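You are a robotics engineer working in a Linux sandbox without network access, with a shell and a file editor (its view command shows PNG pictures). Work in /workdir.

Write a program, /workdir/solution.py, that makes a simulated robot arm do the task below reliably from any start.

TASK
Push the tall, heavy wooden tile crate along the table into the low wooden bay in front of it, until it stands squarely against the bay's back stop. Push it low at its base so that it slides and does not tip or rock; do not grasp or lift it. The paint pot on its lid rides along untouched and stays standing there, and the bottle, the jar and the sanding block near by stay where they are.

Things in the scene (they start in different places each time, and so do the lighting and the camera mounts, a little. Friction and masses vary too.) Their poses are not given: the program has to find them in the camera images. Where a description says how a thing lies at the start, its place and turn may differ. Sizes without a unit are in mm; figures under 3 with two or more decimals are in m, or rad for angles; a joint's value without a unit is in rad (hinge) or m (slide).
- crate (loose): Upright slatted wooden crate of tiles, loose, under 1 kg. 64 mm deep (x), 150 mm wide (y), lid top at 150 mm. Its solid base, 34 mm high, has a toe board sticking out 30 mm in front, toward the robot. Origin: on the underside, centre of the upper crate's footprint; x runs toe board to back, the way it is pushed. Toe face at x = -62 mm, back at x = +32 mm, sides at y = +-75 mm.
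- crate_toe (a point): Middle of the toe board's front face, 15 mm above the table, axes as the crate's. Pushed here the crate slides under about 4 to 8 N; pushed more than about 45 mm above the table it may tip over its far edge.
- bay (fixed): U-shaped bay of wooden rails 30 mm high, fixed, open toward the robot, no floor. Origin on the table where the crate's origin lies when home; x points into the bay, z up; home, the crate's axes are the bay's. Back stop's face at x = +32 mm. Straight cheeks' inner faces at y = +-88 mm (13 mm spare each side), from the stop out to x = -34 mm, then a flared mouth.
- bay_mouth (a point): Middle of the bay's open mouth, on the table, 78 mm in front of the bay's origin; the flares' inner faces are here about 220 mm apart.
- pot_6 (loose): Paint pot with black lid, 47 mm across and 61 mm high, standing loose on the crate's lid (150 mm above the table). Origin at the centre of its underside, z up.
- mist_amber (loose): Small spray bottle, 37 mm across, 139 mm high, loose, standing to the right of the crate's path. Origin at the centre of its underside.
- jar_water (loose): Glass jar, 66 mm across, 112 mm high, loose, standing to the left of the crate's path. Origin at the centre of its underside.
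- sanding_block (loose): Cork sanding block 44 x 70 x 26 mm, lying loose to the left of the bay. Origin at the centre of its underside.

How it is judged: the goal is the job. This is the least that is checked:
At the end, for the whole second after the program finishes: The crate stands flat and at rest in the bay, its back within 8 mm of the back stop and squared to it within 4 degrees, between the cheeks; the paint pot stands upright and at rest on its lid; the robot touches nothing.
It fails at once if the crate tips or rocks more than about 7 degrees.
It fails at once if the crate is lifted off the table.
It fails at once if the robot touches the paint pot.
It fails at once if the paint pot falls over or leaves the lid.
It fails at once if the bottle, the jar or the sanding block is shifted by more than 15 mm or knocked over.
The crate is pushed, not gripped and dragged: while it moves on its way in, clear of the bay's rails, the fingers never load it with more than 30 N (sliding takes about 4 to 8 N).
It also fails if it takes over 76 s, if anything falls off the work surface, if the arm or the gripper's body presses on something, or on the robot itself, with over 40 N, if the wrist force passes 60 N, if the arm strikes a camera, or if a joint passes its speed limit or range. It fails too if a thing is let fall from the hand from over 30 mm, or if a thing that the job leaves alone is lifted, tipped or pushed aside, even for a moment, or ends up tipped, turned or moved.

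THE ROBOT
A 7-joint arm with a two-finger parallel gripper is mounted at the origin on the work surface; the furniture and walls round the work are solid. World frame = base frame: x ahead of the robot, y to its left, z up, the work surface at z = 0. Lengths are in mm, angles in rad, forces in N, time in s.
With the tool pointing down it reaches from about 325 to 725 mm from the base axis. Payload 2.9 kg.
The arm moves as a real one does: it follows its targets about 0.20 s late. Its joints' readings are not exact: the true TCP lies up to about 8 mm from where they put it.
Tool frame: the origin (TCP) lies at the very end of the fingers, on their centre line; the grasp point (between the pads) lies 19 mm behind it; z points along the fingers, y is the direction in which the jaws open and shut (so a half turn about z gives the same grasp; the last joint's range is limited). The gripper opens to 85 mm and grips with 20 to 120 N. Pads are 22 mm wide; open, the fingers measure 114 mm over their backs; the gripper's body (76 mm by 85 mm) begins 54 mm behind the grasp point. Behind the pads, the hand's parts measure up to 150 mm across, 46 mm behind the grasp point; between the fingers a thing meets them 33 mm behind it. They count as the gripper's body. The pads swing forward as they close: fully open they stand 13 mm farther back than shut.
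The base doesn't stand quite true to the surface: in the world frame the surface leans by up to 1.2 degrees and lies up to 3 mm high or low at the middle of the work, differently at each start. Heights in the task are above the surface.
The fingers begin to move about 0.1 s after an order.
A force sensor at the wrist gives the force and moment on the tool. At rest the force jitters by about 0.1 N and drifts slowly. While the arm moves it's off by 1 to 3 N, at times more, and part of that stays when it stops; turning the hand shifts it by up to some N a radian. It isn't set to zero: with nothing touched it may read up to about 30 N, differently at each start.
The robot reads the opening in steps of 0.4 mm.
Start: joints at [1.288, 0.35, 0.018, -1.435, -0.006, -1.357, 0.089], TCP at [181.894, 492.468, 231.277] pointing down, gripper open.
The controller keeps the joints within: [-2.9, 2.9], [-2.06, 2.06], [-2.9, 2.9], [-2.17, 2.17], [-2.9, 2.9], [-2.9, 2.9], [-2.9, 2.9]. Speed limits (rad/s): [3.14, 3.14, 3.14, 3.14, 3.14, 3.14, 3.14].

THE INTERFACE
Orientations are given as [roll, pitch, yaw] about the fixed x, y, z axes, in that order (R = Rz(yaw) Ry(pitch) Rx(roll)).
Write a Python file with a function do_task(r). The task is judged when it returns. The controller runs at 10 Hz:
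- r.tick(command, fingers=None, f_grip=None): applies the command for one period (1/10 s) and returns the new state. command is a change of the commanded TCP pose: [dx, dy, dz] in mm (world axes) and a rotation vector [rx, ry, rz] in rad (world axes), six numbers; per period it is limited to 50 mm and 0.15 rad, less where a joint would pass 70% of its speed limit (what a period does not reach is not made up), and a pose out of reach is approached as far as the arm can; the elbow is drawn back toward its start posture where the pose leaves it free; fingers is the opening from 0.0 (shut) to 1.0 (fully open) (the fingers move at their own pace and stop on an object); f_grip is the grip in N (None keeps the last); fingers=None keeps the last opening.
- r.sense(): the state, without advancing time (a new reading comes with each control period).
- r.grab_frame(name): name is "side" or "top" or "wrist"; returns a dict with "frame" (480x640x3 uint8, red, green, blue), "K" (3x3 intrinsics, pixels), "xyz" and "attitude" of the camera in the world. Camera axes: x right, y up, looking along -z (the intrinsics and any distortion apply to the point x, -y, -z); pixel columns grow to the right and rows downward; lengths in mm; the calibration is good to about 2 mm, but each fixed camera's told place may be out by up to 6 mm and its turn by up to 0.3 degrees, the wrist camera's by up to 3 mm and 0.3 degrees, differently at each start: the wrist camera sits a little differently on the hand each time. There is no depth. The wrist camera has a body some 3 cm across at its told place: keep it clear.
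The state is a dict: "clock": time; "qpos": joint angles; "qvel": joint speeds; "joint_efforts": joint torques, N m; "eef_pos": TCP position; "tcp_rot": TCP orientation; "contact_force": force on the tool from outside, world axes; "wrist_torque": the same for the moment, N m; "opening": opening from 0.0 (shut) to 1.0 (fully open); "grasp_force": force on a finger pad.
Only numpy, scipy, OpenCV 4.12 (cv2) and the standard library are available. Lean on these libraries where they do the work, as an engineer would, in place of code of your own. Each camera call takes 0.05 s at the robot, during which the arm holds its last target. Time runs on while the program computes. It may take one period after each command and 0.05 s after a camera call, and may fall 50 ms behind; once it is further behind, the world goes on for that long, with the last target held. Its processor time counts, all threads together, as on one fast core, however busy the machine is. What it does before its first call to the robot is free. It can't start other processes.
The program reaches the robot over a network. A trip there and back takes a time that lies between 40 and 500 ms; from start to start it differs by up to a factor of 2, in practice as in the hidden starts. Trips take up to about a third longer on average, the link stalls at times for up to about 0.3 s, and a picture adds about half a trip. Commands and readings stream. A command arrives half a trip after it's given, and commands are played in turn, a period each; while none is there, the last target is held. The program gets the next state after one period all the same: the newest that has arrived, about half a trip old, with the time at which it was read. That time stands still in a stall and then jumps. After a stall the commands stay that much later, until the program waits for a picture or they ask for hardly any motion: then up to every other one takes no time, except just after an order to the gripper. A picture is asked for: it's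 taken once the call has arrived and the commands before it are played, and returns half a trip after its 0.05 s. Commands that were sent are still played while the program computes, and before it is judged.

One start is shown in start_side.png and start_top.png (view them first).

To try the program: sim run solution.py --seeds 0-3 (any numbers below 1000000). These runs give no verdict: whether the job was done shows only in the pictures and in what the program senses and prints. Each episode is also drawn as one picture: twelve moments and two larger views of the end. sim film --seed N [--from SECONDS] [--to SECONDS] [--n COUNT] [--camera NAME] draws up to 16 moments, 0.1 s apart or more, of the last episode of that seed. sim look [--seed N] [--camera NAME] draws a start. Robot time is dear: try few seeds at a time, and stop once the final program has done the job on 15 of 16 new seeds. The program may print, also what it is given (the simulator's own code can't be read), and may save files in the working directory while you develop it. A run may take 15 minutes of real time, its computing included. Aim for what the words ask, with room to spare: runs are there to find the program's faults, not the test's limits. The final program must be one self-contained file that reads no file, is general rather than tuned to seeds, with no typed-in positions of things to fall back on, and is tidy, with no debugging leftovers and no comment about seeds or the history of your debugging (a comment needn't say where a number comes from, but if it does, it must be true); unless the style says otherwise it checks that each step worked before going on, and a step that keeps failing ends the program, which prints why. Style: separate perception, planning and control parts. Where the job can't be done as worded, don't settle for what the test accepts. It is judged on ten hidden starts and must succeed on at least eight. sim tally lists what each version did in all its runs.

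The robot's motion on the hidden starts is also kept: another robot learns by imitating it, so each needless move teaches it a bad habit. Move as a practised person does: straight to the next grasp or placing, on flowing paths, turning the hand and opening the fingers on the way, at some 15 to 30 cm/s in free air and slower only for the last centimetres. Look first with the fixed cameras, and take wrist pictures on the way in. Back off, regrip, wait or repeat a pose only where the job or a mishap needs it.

View /workdir/start_side.png

View /workdir/start_top.png

```bash
cd /workdir; ls -la; sim --help; sim run --help; sim look --help; sim film --help; python3 -V; nproc
```

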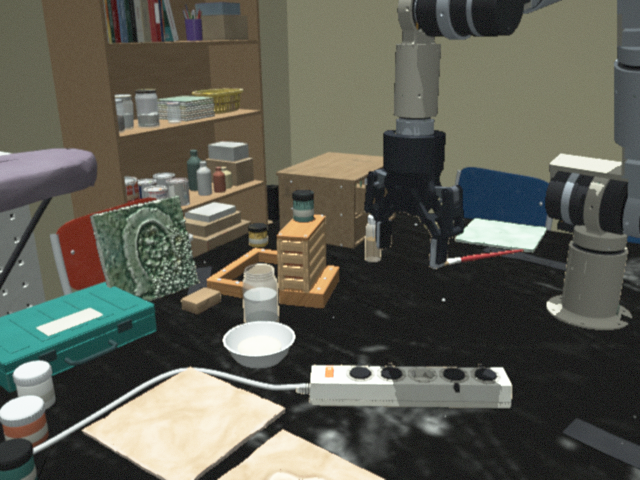

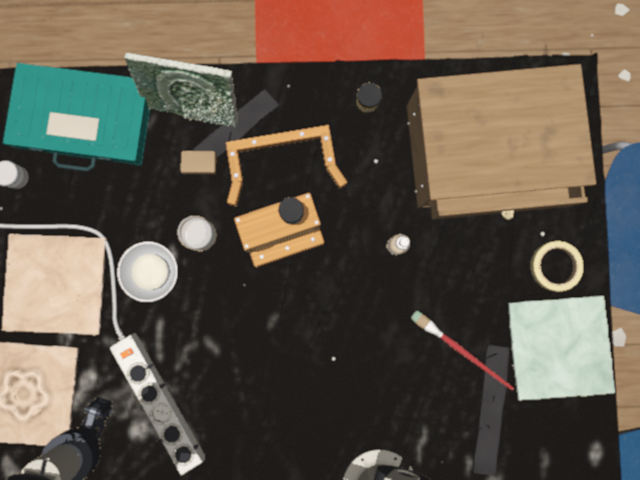

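```text
total 904
drwxr-xr-x  3 agent agent   4096 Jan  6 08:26 .
drwxr-xr-x 23 root  root    4096 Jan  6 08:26 ..
drwxr-xr-x  2 agent agent   4096 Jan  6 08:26 pics
-rw-r--r--  1 agent agent 524784 Jan  1  1970 start_side.png
-rw-r--r--  1 agent agent 382412 Jan  1  1970 start_top.png
usage: sim [-h] {run,look,film,tally} ...

positional arguments:
  {run,look,film,tally}

options:
  -h, --help            show this help message and exit
usage: sim run [-h] [--seeds SEEDS] [--film] program

positional arguments:
  program

options:
  -h, --help     show this help message and exit
  --seeds SEEDS
  --film
usage: sim look [-h] [--seed SEED] [--camera CAMERA]

options:
  -h, --help       show this help message and exit
  --seed SEED
  --camera CAMERA
usage: sim film [-h] [--seed SEED] [--from START] [--to STOP] [--n N]
                [--camera CAMERA]

options:
  -h, --help       show this help message and exit
  --seed SEED
  --from START
  --to STOP
  --n N
  --camera CAMERA
Python 3.13.15
4
```

```bash
cd /workdir; for s in 1 2 3 4 5 6; do sim look --seed $s --camera top; done; sim look --seed 1; ls pics; sim tally
```

```text
picture: /workdir/pics/look_1.png
picture: /workdir/pics/look_2.png
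picture: /workdir/pics/look_3.png
picture: /workdir/pics/look_4.png
picture: /workdir/pics/look_5.png
picture: /workdir/pics/look_6.png
picture: /workdir/pics/look_7.png
look_1.png
look_2.png
look_3.png
look_4.png
look_5.png
look_6.png
look_7.png
no runs yet
```

```bash
cd /workdir; python3 -c "
import cv2,numpy as np
a=[cv2.imread(f'pics/look_{i}.png') for i in range(1,8)]
print([x.shape for x in a])
cv2.imwrite('m.png',np.vstack([np.hstack(a[:3]),np.hstack(a[3:6])]))"
```

View /workdir/m.png

View /workdir/pics/look_7.png

```text
[(480, 640, 3), (480, 640, 3), (480, 640, 3), (480, 640, 3), (480, 640, 3), (480, 640, 3), (480, 640, 3)]
```

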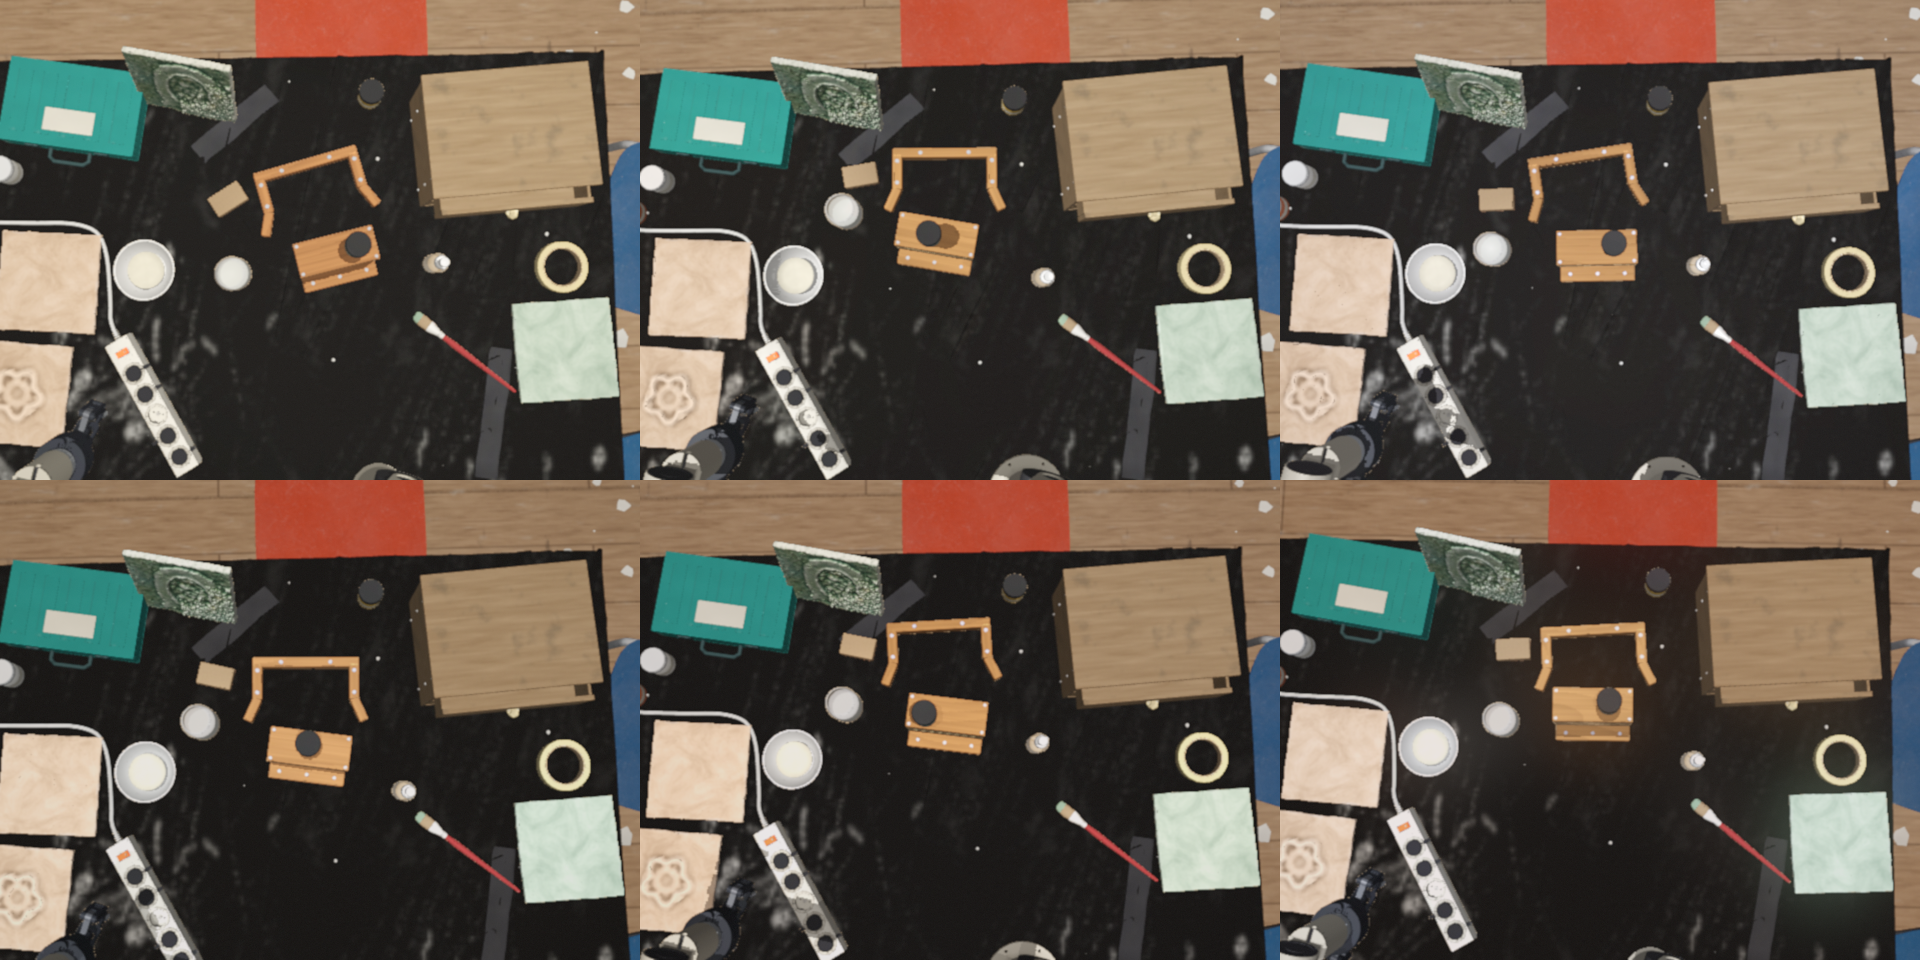

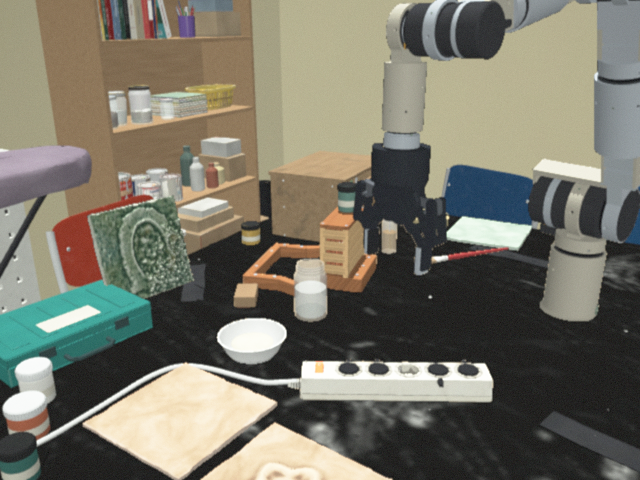

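```bash
cd /workdir; mkdir -p d; cat > probe.py <<'E'
import numpy as np, pickle, time, os
def do_task(r):
    s=r.sense(); print(s)
    out={'s':s}
    for n in ['top','side','wrist']:
        f=r.grab_frame(n); out[n]=f
        print(n,{k:v for k,v in f.items() if k!='frame'}, r.sense()['clock'])
    i=len(os.listdir('/workdir/d'))
    pickle.dump(out,open('/workdir/d/p%d_%d.pkl'%(i,time.time()*1000%1e6),'wb'))
E
sim run probe.py --seeds 1-2; ls d
```

```text
seed 1: ran (2.2 s)
  peaks (forces smoothed over 0.04 s; joint_speed as a share of its limit): {'wrist_N': 0.39, 'joint_speed': 0.0}
  printed:
    {'clock': 0.0, 'qpos': array([ 1.29176035e+00,  3.49795097e-01,  2.22680668e-02, -1.43476194e+00,
           -1.22181308e-03, -1.35717503e+00,  9.10450469e-02]), 'qvel': array([-0.00522607, -0.00045459,  0.0029923 ,  0.00210992,  0.00231809,
            0.00219183,  0.00070297]), 'joint_efforts': array([-4.44630537e-01, -3.49020336e+01, -1.28766076e+00,  1.73329593e+01,
           -1.10353208e+00,  8.68663286e-02,  2.12342803e-02]), 'eef_pos': array([176.57429844, 494.4829009 , 230.76176791]), 'tcp_rot': array([-3.13518775e+00,  6.42595012e-04,  1.22192178e+00]), 'contact_force': array([  1.63299672, -10.02895243,  -4.59863969]), 'wrist_torque': array([-0.11004151,  0.03056415, -0.11877757]), 'grasp_force': 0.0, 'opening': 0.9988875878220139}
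    top {'K': array([[692.19135673,   0.        , 314.22113032],
           [  0.        , 692.19135673, 228.67664462],
           [  0.        ,   0.        ,   1.        ]]), 'xyz': array([ 446.46530377,  137.58607302, 1417.31735199]), 'attitude': array([ 0.05466306, -0.00667332, -1.58997029])} 0.2167
    side {'K': array([[598.04443493,   0.        , 316.49219663],
           [  0.        , 598.04443493, 235.36293382],
           [  0.        ,   0.        ,   1.        ]]), 'xyz': array([-120.5272603 , 1196.57217752,  554.6937528 ]), 'attitude': array([ 1.22635936, -0.00769566, -2.60180036])} 0.5167
    wrist {'K': array([[507.66203025,   0.        , 320.65428301],
           [  0.        , 507.66203025, 237.03238197],
           [  0.        ,   0.        ,   1.        ]]), 'xyz': array([207.99069421, 554.93892661, 373.11477476]), 'attitude': array([-0.26621844,  0.00581922, -0.3476779 ])} 0.8167
seed 2: ran (2.03 s)
  peaks (forces smoothed over 0.04 s; joint_speed as a share of its limit): {'wrist_N': 0.01, 'joint_speed': 0.0}
  printed:
    {'clock': 0.0, 'qpos': array([ 1.28423096,  0.34983128,  0.0222974 , -1.44133004, -0.006158  ,
           -1.3556717 ,  0.09063894]), 'qvel': array([ 1.02106733e-03, -2.96556455e-04,  7.81521043e-04, -9.87283163e-04,
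            5.84324956e-05,  3.71774577e-04,  4.06336771e-04]), 'joint_efforts': array([ 1.46990107e-02, -3.56356720e+01, -1.16698047e+00,  1.23105158e+01,
           -2.06533661e+00, -8.59172163e-02, -3.73271450e-03]), 'eef_pos': array([181.17390955, 490.7569397 , 228.52187898]), 'tcp_rot': array([-3.14043329,  0.00528066,  1.21591726]), 'contact_force': array([ -0.40602243,  -3.9220735 , -15.28279246]), 'wrist_torque': array([ 0.13388762,  0.21166993, -0.05891744]), 'grasp_force': 0.0, 'opening': 0.9988875878220139}
    top {'K': array([[692.19135673,   0.        , 314.22113032],
           [  0.        , 692.19135673, 228.67664462],
           [  0.        ,   0.        ,   1.        ]]), 'xyz': array([ 404.19696399,  108.47189952, 1443.41246933]), 'attitude': array([ 0.09562718,  0.01950477, -1.60011393])} 0.175
    side {'K': array([[598.04443493,   0.        , 316.49219663],
           [  0.        , 598.04443493, 235.36293382],
           [  0.        ,   0.        ,   1.        ]]), 'xyz': array([-126.4780577 , 1183.34426746,  551.84412995]), 'attitude': array([ 1.23656252,  0.03505919, -2.57672151])} 0.4333
    wrist {'K': array([[507.66203025,   0.        , 320.65428301],
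           [  0.        , 507.66203025, 237.03238197],
           [  0.        ,   0.        ,   1.        ]]), 'xyz': array([212.77150602, 551.76639034, 370.63404158]), 'attitude': array([-0.27084018,  0.00037643, -0.35415037])} 0.6667
2 run
p0_59838.pkl
p1_59996.pkl
```

```bash
cd /workdir; python3 -c "
import cv2,numpy as np,pickle,glob
P=[pickle.load(open(f,'rb')) for f in sorted(glob.glob('d/*'))]
o=[]
for p in P:
  a=cv2.resize(p['top']['frame'][120:310,190:430],None,fx=4,fy=4,interpolation=cv2.INTER_CUBIC)
  b=cv2.resize(p['side']['frame'][160:350,190:430],None,fx=4,fy=4,interpolation=cv2.INTER_CUBIC)
  o.append(np.hstack([a,b]))
cv2.imwrite('m.png',np.vstack(o)[...,::-1]); cv2.imwrite('w.png',P[0]['wrist']['frame'][...,::-1])"
```

View /workdir/m.png

View /workdir/w.png

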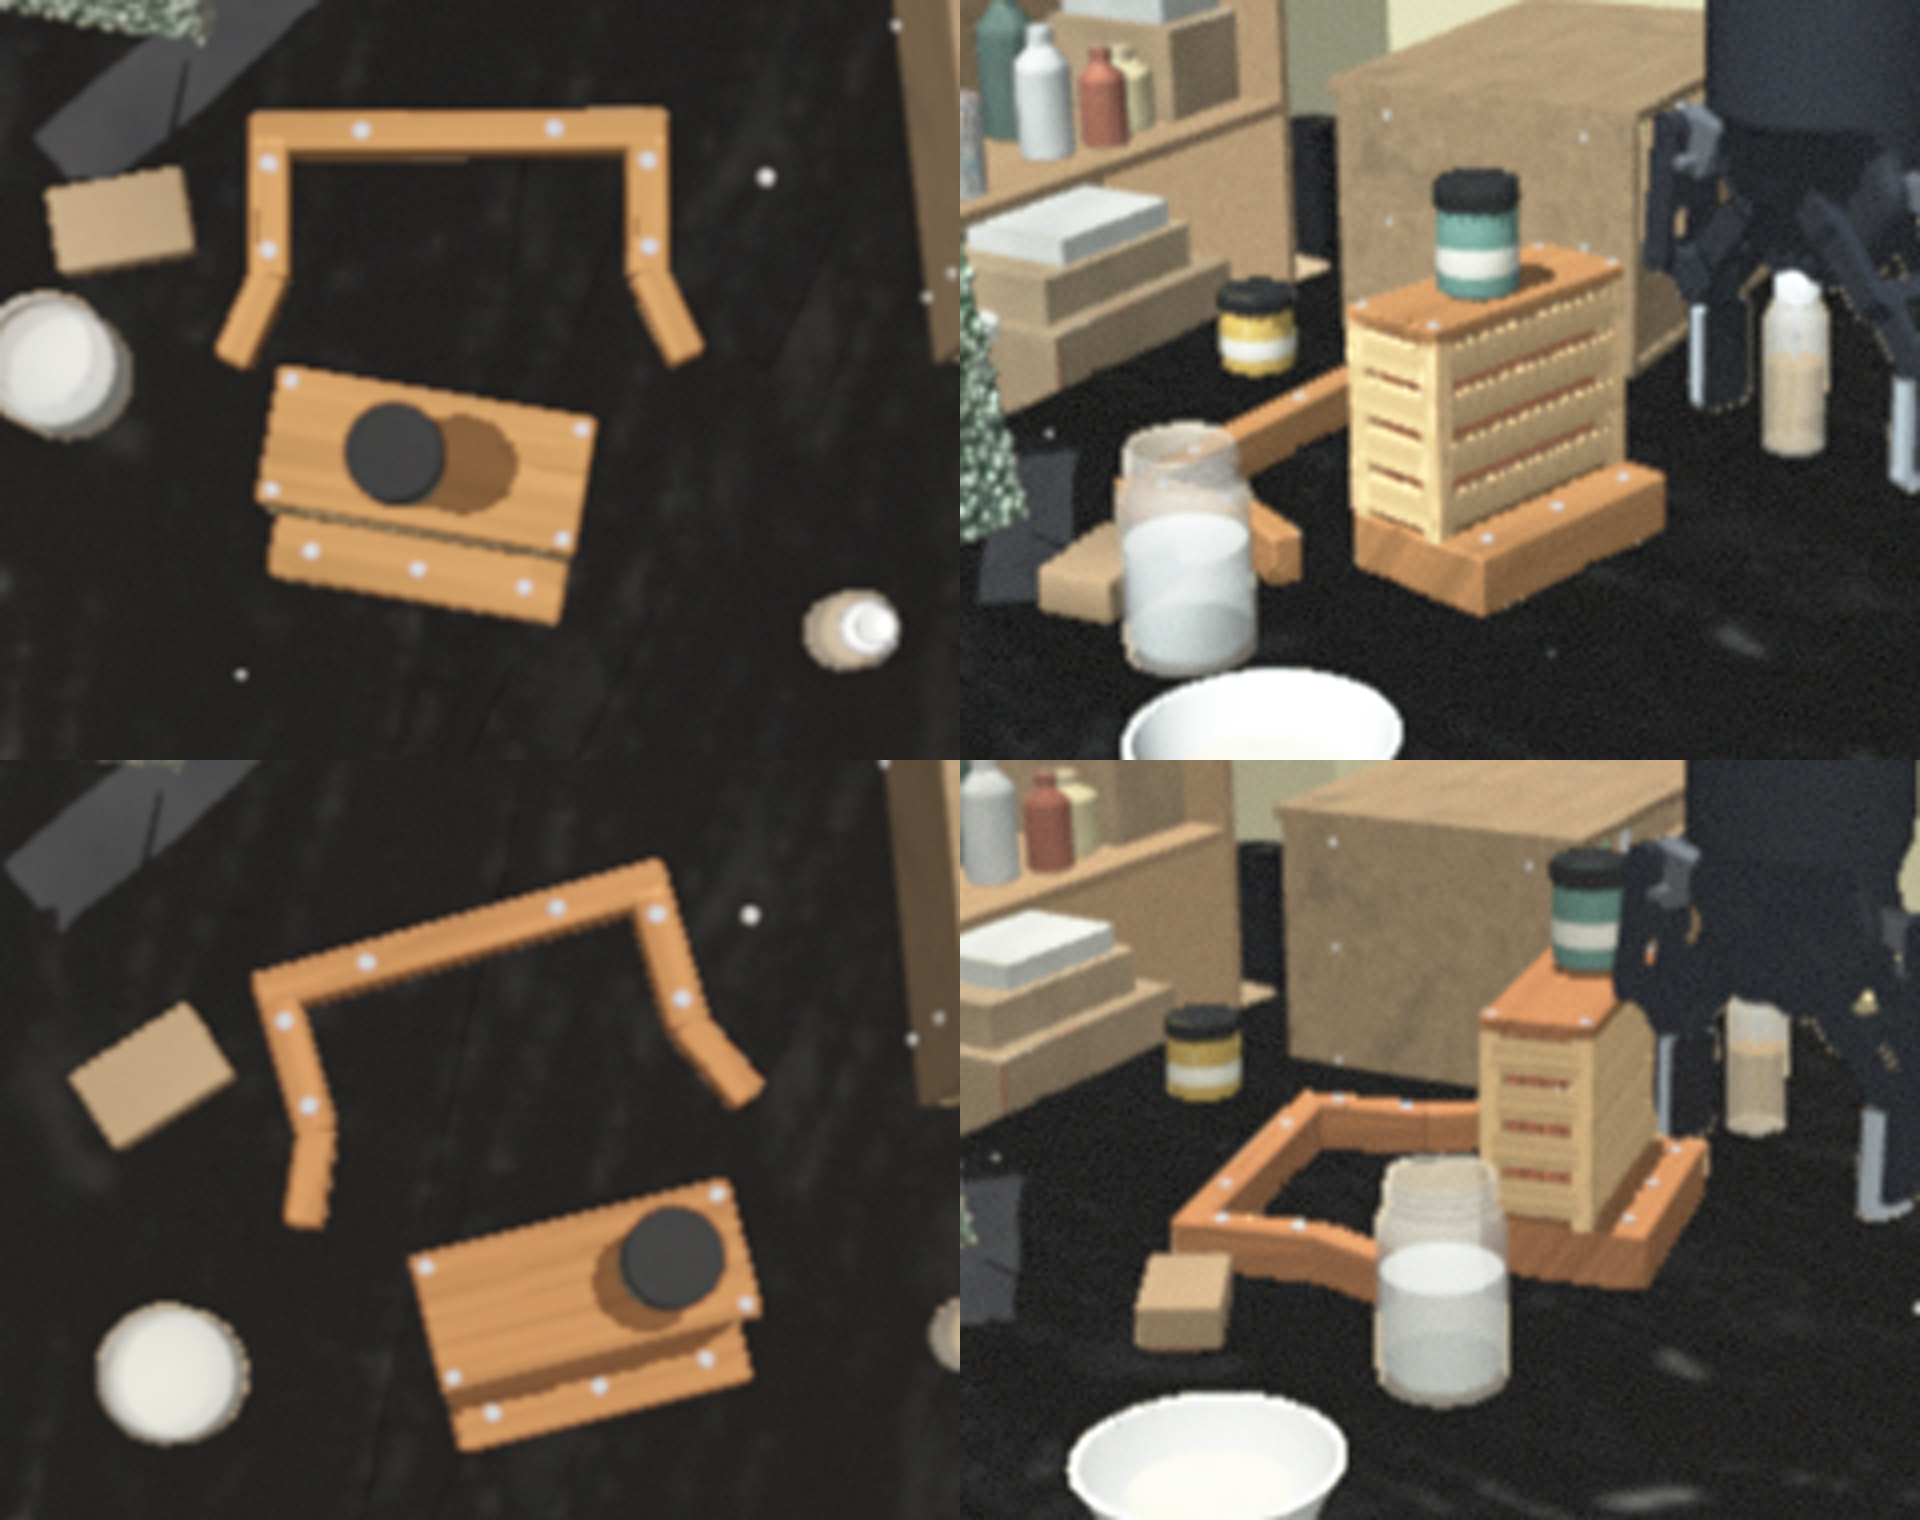

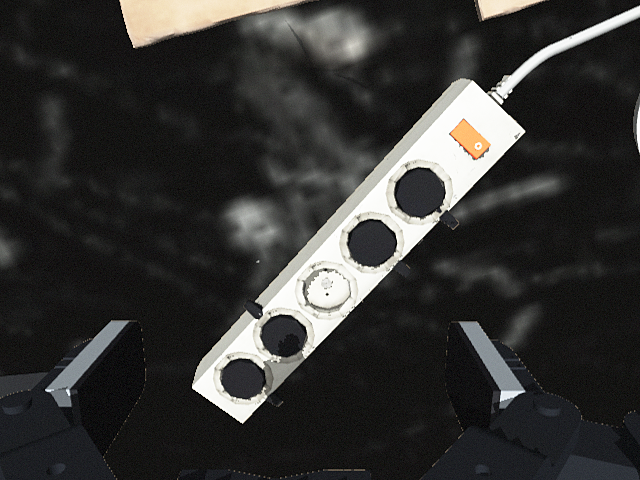

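```bash
cd /workdir; cat > meas.py <<'E'
import cv2,numpy as np,pickle,glob
from scipy.spatial.transform import Rotation as Rot
np.set_printoptions(precision=1,suppress=True)
P=[pickle.load(open(f,'rb')) for f in sorted(glob.glob('d/p*'))]
def back(f,uv,z):
    R=Rot.from_euler('xyz',f['attitude']).as_matrix()@np.diag([1,-1,-1])
    d=(R@np.linalg.inv(f['K'])@np.c_[uv,np.ones(len(uv))].T).T
    return f['xyz']+d*((z-f['xyz'][2])/d[:,2])[:,None]
def u(a,off=0): return (np.array(a,float)-[0,off]+.5)/4-.5+[190,120]
f=P[0]['top']
def loc(p,o,a): return (p[:,:2]-o)@np.array([[np.cos(a),-np.sin(a)],[np.sin(a),np.cos(a)]])
b=back(f,u([[361,130],[554,128],[268,162],[647,159],[267,249],[649,246],[249,112],[667,107],[290,152],[626,149],[216,352],[248,369],[673,367],[704,349]]),30)
a=np.arctan2(*(b[2]-b[3])[[1,0]])-np.pi/2
l=loc(b,b[8:10,:2].mean(0),a)+[32,0];print(b[8:10].mean(0),np.degrees(a));print(l)
c=back(f,u([[290,379],[581,429],[271,488],[563,538],[279,365],[598,417],[256,499],[574,553]]),150)
t=back(f,u([[311,550],[417,569],[524,587],[267,576],[558,626]]),34)
a=np.arctan2(*(c[0]-c[1])[[1,0]])-np.pi/2;o=c[:4,:2].mean(0);print(o,np.degrees(a));print(loc(c,o,a),loc(t,o,a))
for p in P:
  s=p['s'];R=Rot.from_euler('xyz',s['tcp_rot']);print(R.inv().apply(p['wrist']['xyz']-s['eef_pos']),(R.inv()*Rot.from_euler('xyz',p['wrist']['attitude'])).as_matrix()*100)
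  im=p['top']['frame'];hsv=cv2.cvtColor(im,cv2.COLOR_RGB2HSV)
  for y,x in [(150,300),(160,220),(130,500),(20,100),(240,325),(245,335)]: print(im[y,x],hsv[y,x])
E
python3 meas.py
```

```text
[689.9 148.7  30. ] -1.4405578745136627
[[  43.2   50.2]
 [  43.4  -49.9]
 [  26.7   98.5]
 [  26.7  -97.9]
 [ -18.9   98.9]
 [ -18.8  -98.5]
 [  53.2  108.5]
 [  54.  -108.5]
 [  31.9   87.1]
 [  32.1  -87.1]
 [ -72.4  125. ]
 [ -81.3  108.4]
 [ -81.7 -110.2]
 [ -72.5 -126.2]]
[519.6 164.3] -11.590907678510506
[[ 26.   69.7]
 [ 26.  -69.3]
 [-26.2  69.3]
 [-25.9 -69.7]
 [ 31.7  76. ]
 [ 33.  -76.2]
 [-32.5  75.3]
 [-31.9 -75.9]] [[-47.1  56.6]
 [-47.4   1.6]
 [-47.1 -53.6]
 [-64.   76.4]
 [-63.6 -74.1]]
[  67.4    8.3 -142.5] [[  0.1  96.5  26.2]
 [100.   -0.   -0.1]
 [ -0.1  26.2 -96.5]]
[207 157 101] [ 16 131 207]
[73 73 74] [120   3  74]
[181 154 120] [ 17  86 181]
[169 141 110] [ 16  89 169]
[222 171 112] [ 16 126 222]
[148 107  69] [ 14 136 148]
[  67.5    7.9 -142.5] [[  0.1  96.5  26.2]
 [100.   -0.1  -0.1]
 [ -0.1  26.2 -96.5]]
[36 33 32] [ 8 28 36]
[37 36 34] [20 21 37]
[182 154 117] [ 17  91 182]
[173 143 110] [ 16  93 173]
[207 150  96] [ 15 137 207]
[205 148  95] [ 14 137 205]
```

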